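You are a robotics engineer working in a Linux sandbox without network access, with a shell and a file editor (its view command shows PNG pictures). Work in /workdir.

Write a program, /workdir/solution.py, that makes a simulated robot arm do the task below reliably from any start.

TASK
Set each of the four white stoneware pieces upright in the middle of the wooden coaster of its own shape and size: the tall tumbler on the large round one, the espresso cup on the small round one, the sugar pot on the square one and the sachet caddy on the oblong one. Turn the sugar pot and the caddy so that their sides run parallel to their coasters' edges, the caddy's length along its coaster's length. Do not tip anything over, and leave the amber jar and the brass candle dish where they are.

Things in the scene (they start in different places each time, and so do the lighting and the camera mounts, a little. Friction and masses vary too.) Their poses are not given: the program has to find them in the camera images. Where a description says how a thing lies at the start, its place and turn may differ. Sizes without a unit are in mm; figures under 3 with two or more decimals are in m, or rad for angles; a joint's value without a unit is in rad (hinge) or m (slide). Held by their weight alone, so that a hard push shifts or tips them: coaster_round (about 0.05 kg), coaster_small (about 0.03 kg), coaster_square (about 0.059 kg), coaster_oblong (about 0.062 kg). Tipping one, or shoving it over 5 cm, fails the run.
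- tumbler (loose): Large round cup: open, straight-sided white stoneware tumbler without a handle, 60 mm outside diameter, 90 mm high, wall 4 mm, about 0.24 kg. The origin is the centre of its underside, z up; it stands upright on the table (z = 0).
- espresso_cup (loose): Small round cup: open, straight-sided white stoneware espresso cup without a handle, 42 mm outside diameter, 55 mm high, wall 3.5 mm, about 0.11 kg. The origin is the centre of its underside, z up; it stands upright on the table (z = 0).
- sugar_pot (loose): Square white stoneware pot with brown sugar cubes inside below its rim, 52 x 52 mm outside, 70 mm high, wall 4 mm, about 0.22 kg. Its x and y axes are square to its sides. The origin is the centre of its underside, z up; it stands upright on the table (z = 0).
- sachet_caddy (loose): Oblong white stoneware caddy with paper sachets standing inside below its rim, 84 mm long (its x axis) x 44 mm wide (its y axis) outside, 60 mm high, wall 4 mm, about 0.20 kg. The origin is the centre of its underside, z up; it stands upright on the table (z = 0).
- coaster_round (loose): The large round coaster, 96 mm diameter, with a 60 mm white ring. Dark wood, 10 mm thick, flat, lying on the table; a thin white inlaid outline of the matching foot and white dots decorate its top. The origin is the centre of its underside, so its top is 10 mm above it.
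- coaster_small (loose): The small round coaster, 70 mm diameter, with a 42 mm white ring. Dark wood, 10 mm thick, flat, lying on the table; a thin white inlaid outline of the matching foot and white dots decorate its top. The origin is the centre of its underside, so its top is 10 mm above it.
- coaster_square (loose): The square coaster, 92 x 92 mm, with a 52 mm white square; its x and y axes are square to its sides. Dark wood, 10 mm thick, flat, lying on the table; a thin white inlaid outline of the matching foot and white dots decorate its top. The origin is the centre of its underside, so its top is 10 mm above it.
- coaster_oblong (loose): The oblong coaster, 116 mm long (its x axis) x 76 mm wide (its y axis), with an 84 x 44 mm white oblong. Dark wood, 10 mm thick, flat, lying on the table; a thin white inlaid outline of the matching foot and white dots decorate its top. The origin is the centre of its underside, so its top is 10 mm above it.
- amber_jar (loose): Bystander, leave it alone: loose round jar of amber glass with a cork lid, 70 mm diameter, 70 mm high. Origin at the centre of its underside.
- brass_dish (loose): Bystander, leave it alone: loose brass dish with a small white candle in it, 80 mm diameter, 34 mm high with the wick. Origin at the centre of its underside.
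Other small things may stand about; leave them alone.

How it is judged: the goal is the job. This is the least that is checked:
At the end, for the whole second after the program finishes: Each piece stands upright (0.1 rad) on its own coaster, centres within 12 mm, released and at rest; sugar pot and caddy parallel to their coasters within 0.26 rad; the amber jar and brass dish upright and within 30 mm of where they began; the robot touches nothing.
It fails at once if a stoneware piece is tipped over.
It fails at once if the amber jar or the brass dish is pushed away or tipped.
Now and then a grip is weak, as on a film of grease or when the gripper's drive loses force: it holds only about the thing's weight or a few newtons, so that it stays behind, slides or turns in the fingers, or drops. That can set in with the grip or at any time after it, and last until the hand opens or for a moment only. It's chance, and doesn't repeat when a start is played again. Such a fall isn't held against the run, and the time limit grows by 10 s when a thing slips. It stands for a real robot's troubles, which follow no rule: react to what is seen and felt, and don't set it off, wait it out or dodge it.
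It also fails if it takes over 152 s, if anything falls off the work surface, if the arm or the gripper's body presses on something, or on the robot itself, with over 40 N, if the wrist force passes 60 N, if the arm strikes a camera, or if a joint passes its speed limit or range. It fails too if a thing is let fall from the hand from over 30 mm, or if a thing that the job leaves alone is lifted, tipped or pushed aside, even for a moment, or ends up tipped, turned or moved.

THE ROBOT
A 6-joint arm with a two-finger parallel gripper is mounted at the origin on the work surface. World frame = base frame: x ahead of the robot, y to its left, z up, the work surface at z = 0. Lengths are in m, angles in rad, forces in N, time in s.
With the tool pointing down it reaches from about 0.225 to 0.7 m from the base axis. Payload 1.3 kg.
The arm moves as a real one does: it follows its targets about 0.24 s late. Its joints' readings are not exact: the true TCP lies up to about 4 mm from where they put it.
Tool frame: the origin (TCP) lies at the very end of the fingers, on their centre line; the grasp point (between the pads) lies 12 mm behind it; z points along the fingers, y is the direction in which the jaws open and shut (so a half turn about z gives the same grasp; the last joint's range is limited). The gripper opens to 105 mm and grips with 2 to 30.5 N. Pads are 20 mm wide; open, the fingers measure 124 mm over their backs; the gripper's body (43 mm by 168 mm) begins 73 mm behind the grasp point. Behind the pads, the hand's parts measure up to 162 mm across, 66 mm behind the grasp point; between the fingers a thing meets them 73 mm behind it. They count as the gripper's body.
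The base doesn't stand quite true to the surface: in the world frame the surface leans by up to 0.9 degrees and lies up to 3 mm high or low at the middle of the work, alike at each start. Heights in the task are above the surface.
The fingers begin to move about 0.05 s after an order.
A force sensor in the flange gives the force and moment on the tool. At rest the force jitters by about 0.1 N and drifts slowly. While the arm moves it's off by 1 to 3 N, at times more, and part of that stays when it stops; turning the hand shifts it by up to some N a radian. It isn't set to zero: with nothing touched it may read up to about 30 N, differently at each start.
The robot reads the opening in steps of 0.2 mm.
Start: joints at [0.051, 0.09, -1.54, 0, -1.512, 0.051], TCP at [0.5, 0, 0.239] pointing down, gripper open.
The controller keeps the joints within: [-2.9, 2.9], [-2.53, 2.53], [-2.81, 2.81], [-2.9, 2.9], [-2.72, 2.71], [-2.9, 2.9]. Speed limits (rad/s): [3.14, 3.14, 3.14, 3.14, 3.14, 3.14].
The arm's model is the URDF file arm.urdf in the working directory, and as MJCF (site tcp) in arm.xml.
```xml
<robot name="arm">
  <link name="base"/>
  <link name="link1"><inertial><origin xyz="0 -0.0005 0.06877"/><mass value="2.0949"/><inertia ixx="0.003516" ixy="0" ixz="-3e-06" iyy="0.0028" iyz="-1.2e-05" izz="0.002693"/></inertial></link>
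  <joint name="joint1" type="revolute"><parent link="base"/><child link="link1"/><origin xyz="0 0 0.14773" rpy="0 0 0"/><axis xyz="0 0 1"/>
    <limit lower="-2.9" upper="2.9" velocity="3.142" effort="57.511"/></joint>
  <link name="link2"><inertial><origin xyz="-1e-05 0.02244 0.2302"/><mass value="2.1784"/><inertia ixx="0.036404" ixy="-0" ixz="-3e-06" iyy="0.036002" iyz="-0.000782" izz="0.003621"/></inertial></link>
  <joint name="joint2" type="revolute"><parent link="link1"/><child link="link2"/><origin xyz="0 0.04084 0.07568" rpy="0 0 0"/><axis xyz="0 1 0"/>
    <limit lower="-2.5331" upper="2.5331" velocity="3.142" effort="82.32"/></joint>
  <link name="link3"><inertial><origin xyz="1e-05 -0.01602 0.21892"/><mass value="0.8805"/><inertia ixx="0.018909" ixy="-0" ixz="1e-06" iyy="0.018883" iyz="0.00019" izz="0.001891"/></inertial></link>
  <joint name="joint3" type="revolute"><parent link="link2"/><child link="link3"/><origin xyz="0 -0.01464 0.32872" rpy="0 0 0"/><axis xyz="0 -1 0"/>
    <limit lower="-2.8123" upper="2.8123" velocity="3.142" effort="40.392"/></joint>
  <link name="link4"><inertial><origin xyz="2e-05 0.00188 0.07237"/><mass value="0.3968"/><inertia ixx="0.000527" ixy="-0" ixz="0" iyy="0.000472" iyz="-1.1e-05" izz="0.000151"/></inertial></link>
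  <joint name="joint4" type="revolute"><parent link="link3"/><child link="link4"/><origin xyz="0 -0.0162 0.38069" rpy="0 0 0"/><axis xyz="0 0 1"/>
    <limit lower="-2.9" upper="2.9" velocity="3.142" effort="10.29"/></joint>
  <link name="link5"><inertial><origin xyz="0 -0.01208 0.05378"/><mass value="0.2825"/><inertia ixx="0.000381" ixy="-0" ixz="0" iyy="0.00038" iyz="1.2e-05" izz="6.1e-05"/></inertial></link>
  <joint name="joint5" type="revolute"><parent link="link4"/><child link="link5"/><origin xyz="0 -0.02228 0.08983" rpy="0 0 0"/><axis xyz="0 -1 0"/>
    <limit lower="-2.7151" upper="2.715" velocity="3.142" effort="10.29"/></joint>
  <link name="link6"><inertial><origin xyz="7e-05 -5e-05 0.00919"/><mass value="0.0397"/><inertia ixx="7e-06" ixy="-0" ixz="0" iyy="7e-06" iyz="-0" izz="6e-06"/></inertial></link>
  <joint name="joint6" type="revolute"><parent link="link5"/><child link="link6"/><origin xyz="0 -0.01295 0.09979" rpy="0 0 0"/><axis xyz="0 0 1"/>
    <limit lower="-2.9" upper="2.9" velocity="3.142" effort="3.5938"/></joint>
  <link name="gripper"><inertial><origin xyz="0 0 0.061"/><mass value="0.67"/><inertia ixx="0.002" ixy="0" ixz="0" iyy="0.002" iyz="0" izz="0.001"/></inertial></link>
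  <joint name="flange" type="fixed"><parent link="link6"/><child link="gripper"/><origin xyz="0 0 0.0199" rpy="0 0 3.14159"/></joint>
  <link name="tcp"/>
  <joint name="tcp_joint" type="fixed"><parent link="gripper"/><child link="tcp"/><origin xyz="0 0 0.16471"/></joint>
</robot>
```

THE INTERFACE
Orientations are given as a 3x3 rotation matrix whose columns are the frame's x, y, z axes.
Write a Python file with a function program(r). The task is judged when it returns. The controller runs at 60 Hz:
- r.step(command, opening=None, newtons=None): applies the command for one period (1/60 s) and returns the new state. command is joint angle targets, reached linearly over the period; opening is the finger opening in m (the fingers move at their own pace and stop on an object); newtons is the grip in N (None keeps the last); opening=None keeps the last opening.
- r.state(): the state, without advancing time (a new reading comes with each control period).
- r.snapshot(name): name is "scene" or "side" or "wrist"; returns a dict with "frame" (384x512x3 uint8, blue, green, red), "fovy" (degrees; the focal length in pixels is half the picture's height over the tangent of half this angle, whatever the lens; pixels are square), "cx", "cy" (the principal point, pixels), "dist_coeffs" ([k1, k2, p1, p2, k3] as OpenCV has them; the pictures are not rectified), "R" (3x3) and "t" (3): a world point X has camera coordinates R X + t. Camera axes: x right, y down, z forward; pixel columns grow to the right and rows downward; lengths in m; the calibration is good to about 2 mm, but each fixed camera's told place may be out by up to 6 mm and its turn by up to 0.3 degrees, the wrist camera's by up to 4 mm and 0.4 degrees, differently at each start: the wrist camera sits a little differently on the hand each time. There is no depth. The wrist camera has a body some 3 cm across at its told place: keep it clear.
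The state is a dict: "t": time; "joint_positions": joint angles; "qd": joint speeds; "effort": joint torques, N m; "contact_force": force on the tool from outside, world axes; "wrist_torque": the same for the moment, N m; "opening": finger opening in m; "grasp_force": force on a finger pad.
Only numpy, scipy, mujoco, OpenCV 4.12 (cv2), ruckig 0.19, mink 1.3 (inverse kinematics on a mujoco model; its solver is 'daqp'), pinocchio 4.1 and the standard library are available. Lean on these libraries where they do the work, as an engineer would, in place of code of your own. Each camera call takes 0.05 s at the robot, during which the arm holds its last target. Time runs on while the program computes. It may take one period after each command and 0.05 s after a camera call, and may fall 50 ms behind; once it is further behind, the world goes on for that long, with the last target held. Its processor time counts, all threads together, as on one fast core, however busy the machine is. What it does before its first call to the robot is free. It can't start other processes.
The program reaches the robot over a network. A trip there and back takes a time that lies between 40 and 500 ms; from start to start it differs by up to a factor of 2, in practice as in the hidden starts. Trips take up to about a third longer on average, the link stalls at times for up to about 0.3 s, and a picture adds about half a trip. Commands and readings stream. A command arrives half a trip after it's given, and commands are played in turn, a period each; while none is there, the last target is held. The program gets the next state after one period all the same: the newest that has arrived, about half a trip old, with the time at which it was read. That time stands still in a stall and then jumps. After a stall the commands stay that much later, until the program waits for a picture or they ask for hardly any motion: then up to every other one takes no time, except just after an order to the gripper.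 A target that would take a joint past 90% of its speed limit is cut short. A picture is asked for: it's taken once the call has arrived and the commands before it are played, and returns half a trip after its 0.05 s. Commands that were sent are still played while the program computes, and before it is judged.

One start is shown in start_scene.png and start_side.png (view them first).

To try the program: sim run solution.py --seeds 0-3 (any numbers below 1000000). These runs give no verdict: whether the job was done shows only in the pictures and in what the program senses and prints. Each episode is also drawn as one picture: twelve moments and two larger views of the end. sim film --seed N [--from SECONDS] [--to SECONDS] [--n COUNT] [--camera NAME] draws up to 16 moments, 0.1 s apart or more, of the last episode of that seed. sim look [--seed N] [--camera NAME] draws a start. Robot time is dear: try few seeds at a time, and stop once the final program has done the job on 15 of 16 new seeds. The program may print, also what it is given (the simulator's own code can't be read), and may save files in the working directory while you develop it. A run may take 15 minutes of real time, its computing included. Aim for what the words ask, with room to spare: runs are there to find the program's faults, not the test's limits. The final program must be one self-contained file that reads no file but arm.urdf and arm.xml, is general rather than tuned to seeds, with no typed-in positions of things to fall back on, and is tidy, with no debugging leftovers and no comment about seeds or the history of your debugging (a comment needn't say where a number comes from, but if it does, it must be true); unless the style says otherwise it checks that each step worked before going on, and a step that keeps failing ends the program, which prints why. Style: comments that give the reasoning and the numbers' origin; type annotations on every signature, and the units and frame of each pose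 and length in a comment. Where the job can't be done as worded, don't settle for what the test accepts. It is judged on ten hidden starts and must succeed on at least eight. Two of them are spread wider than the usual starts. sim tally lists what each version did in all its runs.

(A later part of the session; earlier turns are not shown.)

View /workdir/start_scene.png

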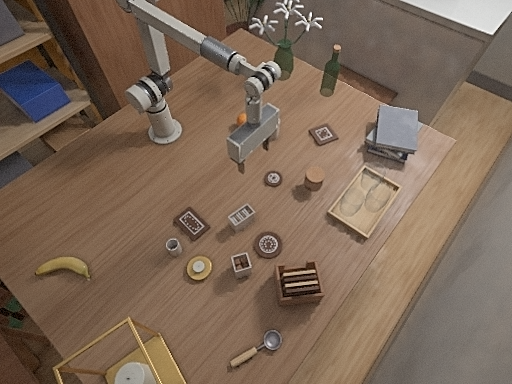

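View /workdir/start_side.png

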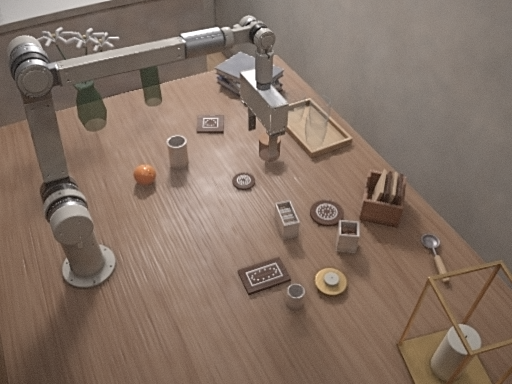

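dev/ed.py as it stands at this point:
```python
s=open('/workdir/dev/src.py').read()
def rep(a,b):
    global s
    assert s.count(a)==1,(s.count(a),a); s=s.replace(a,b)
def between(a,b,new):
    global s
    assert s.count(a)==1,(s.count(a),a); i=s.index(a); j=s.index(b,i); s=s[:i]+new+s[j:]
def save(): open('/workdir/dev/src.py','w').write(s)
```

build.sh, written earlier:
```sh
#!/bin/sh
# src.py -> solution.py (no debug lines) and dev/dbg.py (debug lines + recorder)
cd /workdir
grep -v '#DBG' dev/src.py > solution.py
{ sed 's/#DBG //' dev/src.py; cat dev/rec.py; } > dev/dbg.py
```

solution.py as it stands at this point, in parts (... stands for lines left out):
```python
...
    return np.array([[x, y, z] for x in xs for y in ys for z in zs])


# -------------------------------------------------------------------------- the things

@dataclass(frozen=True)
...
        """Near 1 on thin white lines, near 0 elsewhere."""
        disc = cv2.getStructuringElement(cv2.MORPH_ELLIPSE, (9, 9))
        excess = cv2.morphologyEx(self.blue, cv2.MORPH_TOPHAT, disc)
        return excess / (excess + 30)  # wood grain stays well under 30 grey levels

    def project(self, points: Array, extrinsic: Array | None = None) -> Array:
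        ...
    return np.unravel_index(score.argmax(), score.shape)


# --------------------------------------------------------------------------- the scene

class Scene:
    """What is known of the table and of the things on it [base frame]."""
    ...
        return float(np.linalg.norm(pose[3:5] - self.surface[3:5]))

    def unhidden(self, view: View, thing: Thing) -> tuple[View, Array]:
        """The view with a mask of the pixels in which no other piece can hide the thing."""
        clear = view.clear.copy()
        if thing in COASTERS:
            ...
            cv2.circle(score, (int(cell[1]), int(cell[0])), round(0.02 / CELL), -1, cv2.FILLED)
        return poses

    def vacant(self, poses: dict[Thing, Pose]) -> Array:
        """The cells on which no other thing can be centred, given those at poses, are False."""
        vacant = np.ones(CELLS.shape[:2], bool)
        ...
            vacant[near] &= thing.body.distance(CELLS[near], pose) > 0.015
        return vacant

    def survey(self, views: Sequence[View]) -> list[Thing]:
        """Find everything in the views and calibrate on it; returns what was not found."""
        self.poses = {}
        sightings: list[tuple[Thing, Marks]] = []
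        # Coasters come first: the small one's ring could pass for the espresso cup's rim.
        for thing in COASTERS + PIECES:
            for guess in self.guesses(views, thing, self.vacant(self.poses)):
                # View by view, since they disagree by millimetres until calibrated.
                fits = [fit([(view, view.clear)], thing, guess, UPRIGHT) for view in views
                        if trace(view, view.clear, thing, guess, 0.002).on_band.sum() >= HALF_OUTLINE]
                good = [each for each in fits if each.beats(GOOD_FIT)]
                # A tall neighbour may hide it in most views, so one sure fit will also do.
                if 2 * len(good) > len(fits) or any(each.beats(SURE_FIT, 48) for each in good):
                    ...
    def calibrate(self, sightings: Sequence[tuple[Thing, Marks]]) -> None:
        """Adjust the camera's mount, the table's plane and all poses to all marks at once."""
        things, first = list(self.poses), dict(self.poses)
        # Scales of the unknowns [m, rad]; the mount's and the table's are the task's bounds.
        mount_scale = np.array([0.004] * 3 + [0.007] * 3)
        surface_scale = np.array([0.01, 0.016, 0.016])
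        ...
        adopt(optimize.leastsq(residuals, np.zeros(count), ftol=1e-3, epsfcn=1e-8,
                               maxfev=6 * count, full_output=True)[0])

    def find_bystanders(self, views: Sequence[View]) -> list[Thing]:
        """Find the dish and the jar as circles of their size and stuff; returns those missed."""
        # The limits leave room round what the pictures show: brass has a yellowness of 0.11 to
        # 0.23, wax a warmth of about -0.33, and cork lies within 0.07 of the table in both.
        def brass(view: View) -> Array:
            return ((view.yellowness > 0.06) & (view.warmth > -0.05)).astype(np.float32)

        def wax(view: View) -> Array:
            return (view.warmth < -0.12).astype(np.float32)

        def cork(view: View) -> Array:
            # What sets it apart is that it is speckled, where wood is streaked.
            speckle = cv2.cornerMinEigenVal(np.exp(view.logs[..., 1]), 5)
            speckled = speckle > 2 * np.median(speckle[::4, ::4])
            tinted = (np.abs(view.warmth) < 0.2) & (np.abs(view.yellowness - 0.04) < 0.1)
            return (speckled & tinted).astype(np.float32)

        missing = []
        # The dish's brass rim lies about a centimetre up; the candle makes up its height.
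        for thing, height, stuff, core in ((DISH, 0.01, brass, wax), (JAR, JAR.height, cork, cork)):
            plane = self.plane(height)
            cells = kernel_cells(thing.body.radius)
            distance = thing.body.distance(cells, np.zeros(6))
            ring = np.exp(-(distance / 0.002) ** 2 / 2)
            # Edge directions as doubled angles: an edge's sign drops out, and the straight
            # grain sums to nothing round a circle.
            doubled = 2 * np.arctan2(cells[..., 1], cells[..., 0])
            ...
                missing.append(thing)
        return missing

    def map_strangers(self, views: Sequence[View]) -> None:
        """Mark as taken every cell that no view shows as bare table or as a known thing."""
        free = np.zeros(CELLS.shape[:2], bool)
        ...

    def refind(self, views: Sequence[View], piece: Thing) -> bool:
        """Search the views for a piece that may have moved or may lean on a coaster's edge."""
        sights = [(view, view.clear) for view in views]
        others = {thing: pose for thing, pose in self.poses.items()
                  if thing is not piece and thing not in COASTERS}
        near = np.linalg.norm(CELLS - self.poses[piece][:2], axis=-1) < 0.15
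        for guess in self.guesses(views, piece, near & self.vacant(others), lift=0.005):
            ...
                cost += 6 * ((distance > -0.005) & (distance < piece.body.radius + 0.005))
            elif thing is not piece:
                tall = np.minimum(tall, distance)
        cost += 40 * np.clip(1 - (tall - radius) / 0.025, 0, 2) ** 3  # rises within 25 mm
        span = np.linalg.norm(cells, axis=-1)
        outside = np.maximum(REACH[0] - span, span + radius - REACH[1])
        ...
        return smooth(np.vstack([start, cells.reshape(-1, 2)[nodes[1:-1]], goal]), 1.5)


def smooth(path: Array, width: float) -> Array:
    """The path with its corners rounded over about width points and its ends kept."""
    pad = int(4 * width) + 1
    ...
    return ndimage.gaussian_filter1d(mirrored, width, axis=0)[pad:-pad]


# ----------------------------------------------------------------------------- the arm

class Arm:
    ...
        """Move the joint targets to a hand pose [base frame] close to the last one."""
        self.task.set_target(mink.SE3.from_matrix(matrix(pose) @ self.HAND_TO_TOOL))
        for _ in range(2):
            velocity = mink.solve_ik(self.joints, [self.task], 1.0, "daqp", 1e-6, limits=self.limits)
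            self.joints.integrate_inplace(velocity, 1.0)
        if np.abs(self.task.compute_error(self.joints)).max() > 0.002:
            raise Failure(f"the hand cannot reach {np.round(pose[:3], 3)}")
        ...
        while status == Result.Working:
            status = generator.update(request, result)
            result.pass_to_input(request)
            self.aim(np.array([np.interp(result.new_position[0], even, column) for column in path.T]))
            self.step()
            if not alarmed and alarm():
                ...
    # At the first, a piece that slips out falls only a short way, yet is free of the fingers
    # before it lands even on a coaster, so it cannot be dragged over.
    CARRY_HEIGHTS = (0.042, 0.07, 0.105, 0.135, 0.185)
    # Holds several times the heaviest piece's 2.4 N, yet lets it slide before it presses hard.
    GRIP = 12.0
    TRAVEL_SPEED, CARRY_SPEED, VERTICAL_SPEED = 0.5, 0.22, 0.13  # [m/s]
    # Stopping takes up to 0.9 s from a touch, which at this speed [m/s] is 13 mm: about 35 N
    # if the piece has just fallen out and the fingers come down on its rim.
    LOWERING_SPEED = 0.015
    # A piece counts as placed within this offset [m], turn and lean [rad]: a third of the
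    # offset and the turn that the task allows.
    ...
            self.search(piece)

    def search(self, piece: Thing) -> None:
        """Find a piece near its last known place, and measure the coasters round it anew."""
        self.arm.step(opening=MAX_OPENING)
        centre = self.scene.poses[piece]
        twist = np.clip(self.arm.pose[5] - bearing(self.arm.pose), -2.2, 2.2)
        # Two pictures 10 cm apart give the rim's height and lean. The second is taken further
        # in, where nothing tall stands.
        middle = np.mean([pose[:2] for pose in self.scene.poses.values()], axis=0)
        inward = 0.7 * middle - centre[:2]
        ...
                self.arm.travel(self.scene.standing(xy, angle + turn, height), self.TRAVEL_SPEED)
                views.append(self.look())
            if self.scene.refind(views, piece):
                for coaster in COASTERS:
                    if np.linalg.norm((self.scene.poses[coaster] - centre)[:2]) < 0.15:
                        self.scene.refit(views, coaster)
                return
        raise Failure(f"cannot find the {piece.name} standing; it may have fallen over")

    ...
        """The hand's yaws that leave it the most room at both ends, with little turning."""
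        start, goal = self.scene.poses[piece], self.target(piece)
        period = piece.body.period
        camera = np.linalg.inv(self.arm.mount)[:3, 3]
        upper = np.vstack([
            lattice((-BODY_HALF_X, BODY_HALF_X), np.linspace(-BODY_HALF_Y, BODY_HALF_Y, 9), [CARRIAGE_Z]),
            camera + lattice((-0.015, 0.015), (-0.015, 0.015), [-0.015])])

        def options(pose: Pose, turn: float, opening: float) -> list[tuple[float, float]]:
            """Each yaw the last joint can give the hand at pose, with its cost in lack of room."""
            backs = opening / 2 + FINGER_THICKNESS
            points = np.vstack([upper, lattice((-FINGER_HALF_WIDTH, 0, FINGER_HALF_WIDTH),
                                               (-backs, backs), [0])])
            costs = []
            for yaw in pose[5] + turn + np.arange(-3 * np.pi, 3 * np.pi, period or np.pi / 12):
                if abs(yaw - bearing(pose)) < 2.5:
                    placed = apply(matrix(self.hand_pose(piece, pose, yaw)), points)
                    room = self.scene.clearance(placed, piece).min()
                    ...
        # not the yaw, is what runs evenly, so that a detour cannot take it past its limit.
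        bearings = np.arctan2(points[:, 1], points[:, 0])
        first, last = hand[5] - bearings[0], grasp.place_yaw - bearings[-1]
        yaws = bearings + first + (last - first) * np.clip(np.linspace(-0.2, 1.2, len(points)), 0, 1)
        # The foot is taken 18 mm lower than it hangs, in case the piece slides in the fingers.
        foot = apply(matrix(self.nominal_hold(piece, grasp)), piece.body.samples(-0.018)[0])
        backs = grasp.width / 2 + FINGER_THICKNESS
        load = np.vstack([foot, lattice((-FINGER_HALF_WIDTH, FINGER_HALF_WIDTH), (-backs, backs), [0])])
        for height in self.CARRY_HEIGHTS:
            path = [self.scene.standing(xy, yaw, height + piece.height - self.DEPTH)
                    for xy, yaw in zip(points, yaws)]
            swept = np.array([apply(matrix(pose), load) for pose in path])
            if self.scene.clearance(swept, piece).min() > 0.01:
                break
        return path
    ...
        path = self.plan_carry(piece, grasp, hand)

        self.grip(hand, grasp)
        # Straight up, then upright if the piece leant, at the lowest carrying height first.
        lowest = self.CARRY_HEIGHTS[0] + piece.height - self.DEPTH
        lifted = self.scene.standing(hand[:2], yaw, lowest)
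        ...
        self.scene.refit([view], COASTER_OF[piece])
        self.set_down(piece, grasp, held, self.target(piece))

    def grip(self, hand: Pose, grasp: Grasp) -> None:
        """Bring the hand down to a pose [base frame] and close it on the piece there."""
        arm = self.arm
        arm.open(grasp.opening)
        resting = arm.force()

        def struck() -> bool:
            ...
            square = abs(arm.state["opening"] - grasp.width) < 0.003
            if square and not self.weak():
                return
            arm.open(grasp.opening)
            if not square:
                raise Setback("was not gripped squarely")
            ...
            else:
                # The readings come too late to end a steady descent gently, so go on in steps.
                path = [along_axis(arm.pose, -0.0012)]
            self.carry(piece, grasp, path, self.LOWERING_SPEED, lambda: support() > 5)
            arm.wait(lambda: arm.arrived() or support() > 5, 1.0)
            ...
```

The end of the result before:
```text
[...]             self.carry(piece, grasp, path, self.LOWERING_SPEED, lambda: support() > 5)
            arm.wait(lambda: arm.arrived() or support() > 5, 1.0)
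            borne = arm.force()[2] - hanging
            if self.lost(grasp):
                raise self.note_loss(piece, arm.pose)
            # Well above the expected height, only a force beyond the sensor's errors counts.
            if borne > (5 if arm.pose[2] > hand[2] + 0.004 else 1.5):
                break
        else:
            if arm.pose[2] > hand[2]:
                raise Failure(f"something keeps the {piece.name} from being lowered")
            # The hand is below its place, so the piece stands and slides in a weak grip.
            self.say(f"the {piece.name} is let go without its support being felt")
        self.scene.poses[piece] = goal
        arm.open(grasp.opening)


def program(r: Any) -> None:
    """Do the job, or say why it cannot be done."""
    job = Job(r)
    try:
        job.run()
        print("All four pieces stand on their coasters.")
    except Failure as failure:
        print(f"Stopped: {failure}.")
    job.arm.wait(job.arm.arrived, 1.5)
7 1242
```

```bash
cd /workdir; cat > dev/t11.py <<'E'
import sys,pickle,glob,io,contextlib; sys.path.insert(0,'dev')
from dbg import *
from scipy.spatial import cKDTree
m=mujoco.MjModel.from_xml_path('arm.xml'); d=mujoco.MjData(m)
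def fk(q): d.qpos[:]=q; mujoco.mj_kinematics(m,d); return d.site_xpos[0].copy()
for f in sorted(glob.glob(sys.argv[1])):
    S,l=pickle.load(open(f,'rb')); out=[]
    for a,b in zip(S,S[1:]):
        seg=l[a['i']:b['i']]
        if len(seg)>5 and seg[3][3]['grasp_force']>1 and seg[-1][3]['grasp_force']>1:
            C=np.array([fk(x[0]) for x in seg]); C=np.array([np.interp(np.arange(0,len(C)-1,.1),np.arange(len(C)),c) for c in C.T]).T; P=np.array([fk(x[3]['joint_positions']) for x in seg])
            out.append((round(cKDTree(C[:,:2]).query(P[:,:2])[0].max()*1e3,1),round(cKDTree(C).query(P)[0].max()*1e3,1)))
    print(f,[tuple(map(float,o)) for o in out])
E
python dev/t11.py 'data/r*.pkl'
```

```text
data/r17041890.pkl [(7.1, 7.3)]
data/r17042241.pkl [(0.9, 2.6), (5.1, 5.3), (4.6, 4.9), (5.0, 6.1)]
data/r17669468.pkl [(5.7, 6.0), (6.9, 7.1), (1.8, 3.9), (3.2, 3.7), (2.2, 5.4)]
data/r17669522.pkl [(3.1, 3.9), (0.9, 2.6), (1.5, 2.4), (2.5, 3.3)]
data/r17669524.pkl [(7.5, 7.8), (6.1, 7.3), (4.3, 4.3), (3.3, 4.0)]
data/r2179160d0.pkl [(1.3, 3.7)]
data/r217916477.pkl []
data/r217916526.pkl [(1.2, 3.0), (2.9, 4.2)]
data/r217916eea.pkl []
data/r218118289.pkl [(5.6, 5.8), (1.8, 1.9), (1.6, 4.2), (4.8, 5.0)]
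data/r218118b5f.pkl [(0.8, 1.0), (6.2, 6.4), (6.0, 6.1), (2.4, 3.3), (0.7, 2.7)]
```

```bash
cd /workdir; python - <<'E'
import sys; sys.path.insert(0,'dev')
from ed import *
rep("0.5, 0.22, 0.13  # [m/s]","0.5, 0.19, 0.13  # [m/s]")
rep("cost += 40 * np.clip(1 - (tall - radius) / 0.025, 0, 2) ** 3  # rises within 25 mm","cost += 60 * np.clip(1 - (tall - radius) / 0.03, 0, 2) ** 3  # rises within 30 mm")
rep('''        # The foot is taken 18 mm lower than it hangs''','''        # The foot is taken 14 mm lower than it hangs''')
rep("piece.body.samples(-0.018)","piece.body.samples(-0.014)")
rep('''        load = np.vstack([foot, lattice((-FINGER_HALF_WIDTH, FINGER_HALF_WIDTH), (-backs, backs), [0])])
''','''        tips = lattice((-FINGER_HALF_WIDTH, FINGER_HALF_WIDTH), (-backs, backs), [0])
        load = np.vstack([foot, tips])
''')
rep("if self.scene.clearance(swept, piece).min() > 0.01:","if self.scene.clearance(swept, piece).min() > self.CARRY_MARGIN:")
rep('''    # Holds several times the heaviest piece's 2.4 N, yet lets it slide before it presses hard.
    GRIP = 12.0
''','''    CARRY_MARGIN = 0.015  # [m] twice the most that the trailing arm was seen to cut a corner
    GRIP = 12.0  # [N] on each pad: five times the heaviest piece's weight
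''')
between("    # Stopping takes up to 0.9 s","    LOWERING_SPEED",'''    # A trip, the arm's lag and braking add up to 0.9 s at worst, or 13 mm at this speed [m/s].
    # The arm yields about 1 mm to 3 N, so should the piece fall out and the fingers come down
    # on its rim, the force stays under the wrist's limit of 60 N.
''')
rep("  # wood grain stays well under 30 grey levels","  # half at 30 grey levels, so faint grain counts little")
rep("the mount's and the table's are the task's bounds.","the mount's and the table's follow the task's bounds.")
rep('''    # Two pictures 10 cm apart give the rim's height and lean. The second is taken further
        # in, where nothing tall stands.''','''    # Two pictures 10 cm apart give the rim's height and lean. The second is taken towards
        # the inner middle of the work, away from the clutter round it.''')
rep('''                for coaster in COASTERS:
                    if np.linalg.norm((self.scene.poses[coaster] - centre)[:2]) < 0.15:
                        self.scene.refit(views, coaster)
''','''                for thing in PIECES + COASTERS:
                    distance = np.linalg.norm((self.scene.poses[thing] - centre)[:2])
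                    if thing is not piece and distance < 0.15:
                        self.scene.refit(views, thing)
''')
rep("and measure the coasters round it anew.","and measure anew what it may have shifted.")
rep("in which no other piece can hide the thing.","in which nothing known hides the thing.")
between('''    def vacant(self''','''    def survey(self, views''','''    @staticmethod
    def vacant(poses: dict[Thing, Pose]) -> Array:
        """A mask of the cells on which a further thing could be centred, beside those at poses."""
        vacant = np.ones(CELLS.shape[:2], bool)
        for thing, pose in poses.items():
            near = np.ix_(np.abs(CELLS[:, 0, 0] - pose[0]) < 0.1,
                          np.abs(CELLS[0, :, 1] - pose[1]) < 0.1)
            vacant[near] &= thing.body.distance(CELLS[near], pose) > 0.015
        return vacant

''')
rep('''                fits = [fit([(view, view.clear)], thing, guess, UPRIGHT) for view in views
                        if trace(view, view.clear, thing, guess, 0.002).on_band.sum() >= HALF_OUTLINE]
''','''                sights = [(view, view.clear) for view in views]
                fits = [fit([sight], thing, guess, UPRIGHT) for sight in sights
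                        if trace(*sight, thing, guess, 0.002).on_band.sum() >= HALF_OUTLINE]
''')
rep('''                sights = [(view, view.clear) for view in views]
                fits''','''                fits''')
rep('''        sightings: list[tuple[Thing, Marks]] = []
''','''        sights = [(view, view.clear) for view in views]
        sightings: list[tuple[Thing, Marks]] = []
''')
between('''    def find_bystanders(self''','''    def map_strangers''','''    def find_bystanders(self, views: Sequence[View]) -> list[Thing]:
        """Find the dish and the jar as circles of their size and stuff; returns those missed."""
        missing = []
        # The dish's brass rim lies about a centimetre up; the candle makes up its height.
        for thing, height, stuff, core in ((DISH, 0.01, brass, wax), (JAR, JAR.height, cork, cork)):
            plane = self.plane(height)
            cells = kernel_cells(thing.body.radius)
            distance = thing.body.distance(cells, np.zeros(6))
            score = roundness(views, plane, thing.body) * self.vacant(self.poses)
            # The stuff must be there on every side of the middle, and the core's in the middle.
            covered = fuse(views, map(stuff, views), plane)
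            halves = [(distance < -0.004) & (sign * cells[..., axis] > 0.005)
                      for sign in (-1, 1) for axis in (0, 1)]
            score *= np.min([correlate(covered, half / half.sum()) for half in halves], axis=0)
            middle = distance < 0.01 - thing.body.radius
            score *= correlate(fuse(views, map(core, views), plane), middle / middle.sum())
            cell = peak(score)
            if score[cell] > 0.12:  # half the least that either was seen to score
                self.poses[thing] = self.standing(CELLS[cell], 0.0)
            else:
                missing.append(thing)
            #DBG print(thing.name, CELLS[cell], score[cell], (o:=score*(np.linalg.norm(CELLS-CELLS[cell],axis=-1)>0.03)).max().round(2), CELLS[peak(o)])
        return missing

''')
rep('''# --------------------------------------------------------------------------- the scene
''','''def roundness(views: Sequence[View], plane: Array, circle: Outline) -> Array:
    """For each cell in a plane, the share of the circle round it along which an edge runs."""
    # Edge directions as doubled angles: an edge's sign drops out, and the table's straight
    # grain sums to nothing round a circle.
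    field, cover = np.zeros((2, *CELLS.shape[:2]), np.float32), 0.3
    for view in views:
        logs, clear = view.rectify(view.logs, plane), view.rectify(view.clear, plane)
        dx, dy = cv2.Sobel(logs, -1, 0, 1), cv2.Sobel(logs, -1, 1, 0)
        xx, yy, xy = (cv2.transform(product, np.ones((1, 3)))
                      for product in (dx * dx, dy * dy, dx * dy))
        field += np.array([xx - yy, 2 * xy]) * clear / (xx + yy + 0.1)  # half at a step of 5 %
        cover = cover + clear
    cells = kernel_cells(circle.radius)
    ring = np.exp(-(circle.distance(cells, np.zeros(6)) / 0.002) ** 2 / 2)
    doubled = 2 * np.arctan2(cells[..., 1], cells[..., 0])
    return (correlate(field[0] / cover, ring * np.cos(doubled))
            + correlate(field[1] / cover, ring * np.sin(doubled))) / ring.sum()


def brass(view: View) -> Array:
    """1 where the picture looks like brass, which shows a yellowness of 0.11 to 0.23."""
    return ((view.yellowness > 0.06) & (view.warmth > -0.05)).astype(np.float32)


def wax(view: View) -> Array:
    """1 where the picture is white like the candle, which shows a warmth of about -0.33."""
    return (view.warmth < -0.12).astype(np.float32)


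def cork(view: View) -> Array:
    """1 where the picture looks like cork: about the table's colour, but speckled, not streaked."""
    speckle = cv2.cornerMinEigenVal(np.exp(view.logs[..., 1]), 5)
    speckled = speckle > 2 * np.median(speckle[::4, ::4])
    tinted = (np.abs(view.warmth) < 0.2) & (np.abs(view.yellowness - 0.04) < 0.1)
    return (speckled & tinted).astype(np.float32)


# --------------------------------------------------------------------------- the scene
''')
# smooth() belongs with the geometry
import ed
i=ed.s.index("def smooth("); j=ed.s.index("# ----------------------------------------------------------------------------- the arm"); block=ed.s[i:j]
rep(block,""); rep("# -------------------------------------------------------------------------- the things",block+"# -------------------------------------------------------------------------- the things")
rep('''            velocity = mink.solve_ik(self.joints, [self.task], 1.0, "daqp", 1e-6, limits=self.limits)''','''            velocity = mink.solve_ik(self.joints, [self.task], 1.0, "daqp", 1e-6,
                                     limits=self.limits)''')
rep('''            self.aim(np.array([np.interp(result.new_position[0], even, column) for column in path.T]))''','''            progress = result.new_position[0]
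            self.aim(np.array([np.interp(progress, even, column) for column in path.T]))''')
between('''        camera = np.linalg.inv(self.arm.mount)''','''        def options''','''        # The undersides of the hand's body and of the 3 cm camera [m, hand frame].
        body = lattice((-BODY_HALF_X, BODY_HALF_X), np.linspace(-BODY_HALF_Y, BODY_HALF_Y, 9),
                       [CARRIAGE_Z])
        camera = (np.linalg.inv(self.arm.mount)[:3, 3]
                  + lattice((-0.015, 0.015), (-0.015, 0.015), [-0.015]))

''')
rep('''            points = np.vstack([upper, lattice((-FINGER_HALF_WIDTH, 0, FINGER_HALF_WIDTH),
                                               (-backs, backs), [0])])
''','''            tips = lattice((-FINGER_HALF_WIDTH, 0, FINGER_HALF_WIDTH), (-backs, backs), [0])
            points = np.vstack([body, camera, tips])
''')
rep("if abs(yaw - bearing(pose)) < 2.5:","if abs(yaw - bearing(pose)) < 2.5:  # the last joint stops at 2.9")
rep('''        yaws = bearings + first + (last - first) * np.clip(np.linspace(-0.2, 1.2, len(points)), 0, 1)
''','''        share = np.clip(np.linspace(-0.2, 1.2, len(points)), 0, 1)
        yaws = bearings + first + (last - first) * share
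''')
between('''        # Straight up, then upright''','''    def grip(self''','''        held = self.lift(piece, grasp, start)
        self.deliver(piece, grasp, held, path)

    def lowered(self, piece: Thing, hand: Pose) -> Pose:
        """The upright hand pose [base frame] that holds the piece there at the lowest height."""
        return self.scene.standing(hand[:2], hand[5],
                                   self.CARRY_HEIGHTS[0] + piece.height - self.DEPTH)

    def lift(self, piece: Thing, grasp: Grasp, start: Pose) -> Pose:
        """Raise the piece from start [base frame]; returns its pose in the hand frame."""
        hand = self.arm.pose
        # Straight up first, so that a leaning piece is free before it is righted.
        self.carry(piece, grasp, [at_height(hand, hand[2] + 0.015), self.lowered(piece, hand)],
                   self.VERTICAL_SPEED)
        nominal = self.nominal_hold(piece, grasp)
        held = self.measure_held(piece, grasp, self.look(), nominal)
        slid = np.linalg.norm((held - nominal)[:3]) > 0.01
        if (slid or self.weak()) and self.scene.lean(start) < Scene.LEANING:
            # A fresh grip is safer, and here the piece is known to stand well.
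            self.set_down(piece, grasp, held, start)
            raise Setback("was held weakly and put back")
        return held

    def deliver(self, piece: Thing, grasp: Grasp, held: Pose, path: Sequence[Pose]) -> None:
        """Carry the piece (at held in the hand frame) along path [base frame] to its coaster."""
        high = path[0][2] > self.arm.pose[2] + 0.001
        # Each leg ends at rest, lest the trailing arm cut the corner over a neighbour.
        if high:
            self.carry(piece, grasp, path[:1], self.VERTICAL_SPEED)
            self.arm.hold(Arm.SETTLING)
        self.carry(piece, grasp, path[1:], self.CARRY_SPEED)
        if high:
            self.arm.hold(Arm.SETTLING)
            self.carry(piece, grasp, [self.lowered(piece, path[-1])], self.VERTICAL_SPEED)
        # Piece and coaster in one picture: the arm's and the camera's errors largely drop out.
        view = self.look()
        held = self.measure_held(piece, grasp, view, held)
        self.scene.poses[piece] = vector(view.hand @ matrix(held), 0.0)
        self.scene.refit([view], COASTER_OF[piece])
        self.set_down(piece, grasp, held, self.target(piece))

''')
rep('''        arm.open(grasp.opening)
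        resting''','''        arm.open(grasp.opening)
        resting''')
save()
E
sh dev/build.sh; awk 'length>100{print FILENAME": "FNR}' solution.py; python dev/t10.py | sed 's/|.*gap/gap/' | head -10;  python dev/t4.py 'data/r*.pkl' | grep height | awk '{for(i=1;i<=NF;i++) if($i=="height") printf "%s/%s ",$(i+1),$(i+3)}'; time sim run dev/dbg.py --seeds 11-14 | grep -v -E 'refit|support|trial'
```

```text
r17041890[] gap 0.033 str 0.035 r 0.44..0.71 b -0.50..0.73 [(0.41, 0.01), (0.5, 0.07)]
r17042241[] gap 0.033 str 0.048 r 0.45..0.70 b -0.75..0.73 [(0.4, 0.02), (0.52, 0.08)]
r17669522[] gap 0.034 str 0.043 r 0.44..0.71 b -0.51..0.57 [(0.36, 0.01), (0.54, 0.15)]
r17669524[] gap 0.050 str 0.081 r 0.48..0.67 b -0.86..0.74 [(0.4, 0.0), (0.4, 0.1)]
r2179160d0[] gap 0.033 str 0.033 r 0.50..0.70 b -0.76..0.77 [(0.38, 0.01), (0.49, 0.07)]
r217916477[] gap 0.033 str 0.060 r 0.41..0.72 b -0.67..0.56 [(0.31, 0.01), (0.54, 0.06)]
r217916526[] gap 0.030 str 0.055 r 0.43..0.69 b -0.80..0.72 [(0.37, 0.01), (0.49, 0.06)]
r217916eea[] gap 0.035 str 0.088 r 0.46..0.68 b -0.56..0.69 [(0.42, 0.01), (0.54, 0.06)]
r218118289[] gap 0.030 str 0.035 r 0.44..0.70 b -0.70..0.53 [(0.42, 0.01), (0.56, 0.07)]
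r218118b5f[] gap 0.031 str 0.066 r 0.47..0.71 b -0.65..0.67 [(0.24, 0.01), (0.53, 0.06)]
0.042/0.72 0.042/1.57 0.042/0.26 0.042/0.49 0.042/0.15 0.042/0.15 0.042/0.36 0.042/0.91 0.042/0.72 0.042/1.57 0.042/0.26 0.042/0.49 0.042/0.14 0.042/0.14 0.042/0.18 0.042/0.38 0.042/0.62 0.042/0.7 0.042/0.64 0.042/0.54 0.042/0.19 0.042/0.16 0.042/0.55 0.042/0.39 0.042/0.38 0.042/0.27 0.042/0.15 0.042/0.16 0.042/0.17 0.042/0.16 0.042/0.15 0.042/0.23 0.042/0.45 0.042/0.61 0.042/0.36 0.042/0.51 0.042/0.56 0.042/0.17 0.042/0.63 0.042/0.24 0.042/0.48 0.042/0.45 0.042/0.47 0.042/0.2 seed 11: ran (84.44 s, 1.26 s of it while the program computed)
  peaks (forces smoothed over 0.04 s; joint_speed as a share of its limit): {'wrist_N': 9.82, 'joint_speed': 0.63}
  printed:
    data/r21872149d.pkl
    brass dish [ 0.417 -0.159] 0.3978136718876681 0.01 [ 0.414 -0.189]
    amber jar [0.681 0.189] 0.34149234644736504 0.08 [0.768 0.15 ]
    held espresso cup 0.77 63 [-0.6  1.1  0.3] swung 0.79 0.02 force 12.0
    held espresso cup 0.77 62 [-0.9  1.2 -0.2] swung 0.81 0.065 force 12.0
     33.6 s: the espresso cup stands 2.4 mm and 0.000 rad from its place
    held sachet caddy 0.88 41 [0.1 0.5 1.9] swung 0.87 -0.012 force 12.0
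    held sachet caddy 0.91 41 [0.1 0.5 1.9] swung 0.91 -0.002 force 12.0
     48.3 s: the sachet caddy stands 1.9 mm and 0.021 rad from its place
    held sugar pot 0.88 56 [2.3 0.9 3.7] swung 0.93 0.046 force 12.0
    held sugar pot 0.93 55 [2.6 0.3 4.1] swung 0.94 0.028 force 12.0
     65.7 s: the sugar pot stands 2.0 mm and 0.011 rad from its place
    held tumbler 0.87 59 [-0.3  1.2  0.8] swung 0.88 0.024 force 12.0
    held tumbler 0.79 60 [-0.3  1.2  0.3] swung 0.79 0.005 force 12.0
     82.8 s: the tumbler stands 1.9 mm and 0.000 rad from its place
    All four pieces stand on their coasters.
seed 12: ran (85.16 s, 1.19 s of it while the program computed)
  peaks (forces smoothed over 0.04 s; joint_speed as a share of its limit): {'wrist_N': 6.13, 'joint_speed': 0.64}
  printed:
    data/r218721344.pkl
    brass dish [0.576 0.324] 0.30302999812609144 0.0 [0.594 0.3  ]
    amber jar [0.639 0.162] 0.509498542362351 0.05 [0.777 0.162]
    held espresso cup 0.68 61 [-0.3  0.7 -0.4] swung 0.69 0.016 force 12.0
    held espresso cup 0.73 62 [-0.2  0.5 -0.1] swung 0.74 0.017 force 12.0
     31.9 s: the espresso cup stands 1.3 mm and 0.000 rad from its place
    held sachet caddy 0.86 39 [-0.1  0.7  1.7] swung 0.89 -0.056 force 12.0
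    held sachet caddy 0.97 38 [0.2 0.5 2.1] swung 0.95 -0.014 force 12.0
     47.6 s: the sachet caddy stands 0.5 mm and 0.012 rad from its place
    held sugar pot 0.84 56 [0.7 0.4 3.7] swung 0.85 0.025 force 12.0
    held sugar pot 0.83 56 [0.8 1.  3.5] swung 0.83 0.03 force 12.0
     64.7 s: the sugar pot stands 1.0 mm and 0.004 rad from its place
    held tumbler 0.86 57 [0.2 1.6 2. ] swung 0.87 0.023 force 12.0
    held tumbler 0.81 57 [0.  1.5 2. ] swung 0.8 -0.002 force 12.0
     83.6 s: the tumbler stands 1.6 mm and 0.000 rad from its place
    All four pieces stand on their coasters.
seed 13: ran (94.2 s, 0.85 s of it while the program computed)
  peaks (forces smoothed over 0.04 s; joint_speed as a share of its limit): {'wrist_N': 6.08, 'joint_speed': 0.6}
  printed:
    data/r2187217b1.pkl
    brass dish [0.669 0.024] 0.3294378506911526 0.01 [ 0.675 -0.006]
    amber jar [0.609 0.147] 0.5024179677081443 0.06 [0.579 0.081]
     22.1 s: the espresso cup slipped out of the fingers
    refind espresso cup 0.95 128 [ 0.296  0.351  0.008  0.007 -0.046 -0.038]
     26.1 s: the espresso cup stands 515.0 mm and 0.000 rad from its place
    held espresso cup 0.95 60 [0.  0.7 1.6] swung 0.94 -0.011 force 12.0
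    held espresso cup 0.9 60 [0.1 0.9 1.6] swung 0.91 0.023 force 12.0
     42.9 s: the espresso cup stands 0.7 mm and 0.000 rad from its place
    held sachet caddy 0.89 42 [-0.5  0.7 -0.3] swung 0.91 -0.028 force 12.0
    held sachet caddy 0.88 41 [-0.6  0.7  0. ] swung 0.88 0.011 force 12.0
     60.1 s: the sachet caddy stands 1.2 mm and 0.003 rad from its place
    held sugar pot 0.9 56 [0.3 1.2 1.9] swung 0.92 0.012 force 12.0
    held sugar pot 0.92 55 [0.4 1.1 2.2] swung 0.94 0.023 force 12.0
     76.1 s: the sugar pot stands 0.6 mm and 0.006 rad from its place
    held tumbler 0.82 61 [-0.   1.3 -3.2] swung 0.83 0.01 force 12.0
    held tumbler 0.78 61 [-0.1  1.3 -3.6] swung 0.78 -0.008 force 12.0
     92.6 s: the tumbler stands 2.4 mm and 0.000 rad from its place
    All four pieces stand on their coasters.
seed 14: ran (88.62 s, 0.78 s of it while the program computed)
  peaks (forces smoothed over 0.04 s; joint_speed as a share of its limit): {'wrist_N': 6.75, 'joint_speed': 0.61}
  printed:
    data/r218721ec9.pkl
    brass dish [0.663 0.303] 0.2361616113430736 0.01 [0.681 0.279]
    amber jar [ 0.636 -0.168] 0.5203148585168611 0.06 [0.306 0.288]
    held espresso cup 0.93 61 [-0.1  0.6  2.4] swung 0.93 0.017 force 12.0
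    held espresso cup 0.85 60 [-0.7  1.   1. ] swung 0.84 0.018 force 12.0
     33.8 s: the espresso cup stands 1.2 mm and 0.000 rad from its place
    held sachet caddy 0.94 40 [-0.2  0.8  0.4] swung 0.95 -0.022 force 12.0
    held sachet caddy 0.92 43 [-0.8  1.1 -4.3] swung 0.91 -0.018 force 12.0
     51.8 s: the sachet caddy stands 1.4 mm and 0.004 rad from its place
    held sugar pot 0.85 57 [0.6 1.  3. ] swung 0.87 0.04 force 12.0
    held sugar pot 0.83 56 [0.8 0.9 3.2] swung 0.85 0.048 force 12.0
     69.4 s: the sugar pot stands 0.6 mm and 0.012 rad from its place
    held tumbler 0.77 60 [-0.8  1.2 -1. ] swung 0.76 0.021 force 12.0
    held tumbler 0.86 61 [-0.8  0.9  0.6] swung 0.87 0.026 force 12.0
     87.0 s: the tumbler stands 1.2 mm and 0.000 rad from its place
    All four pieces stand on their coasters.
seed 11 drawn, picture: /workdir/pics/film_25_11.png
seed 12 drawn, picture: /workdir/pics/film_25_12.png
seed 13 drawn, picture: /workdir/pics/film_25_13.png
seed 14 drawn, picture: /workdir/pics/film_25_14.png
4 run

real	3m5.687s
user	0m0.051s
sys	0m0.022s
```

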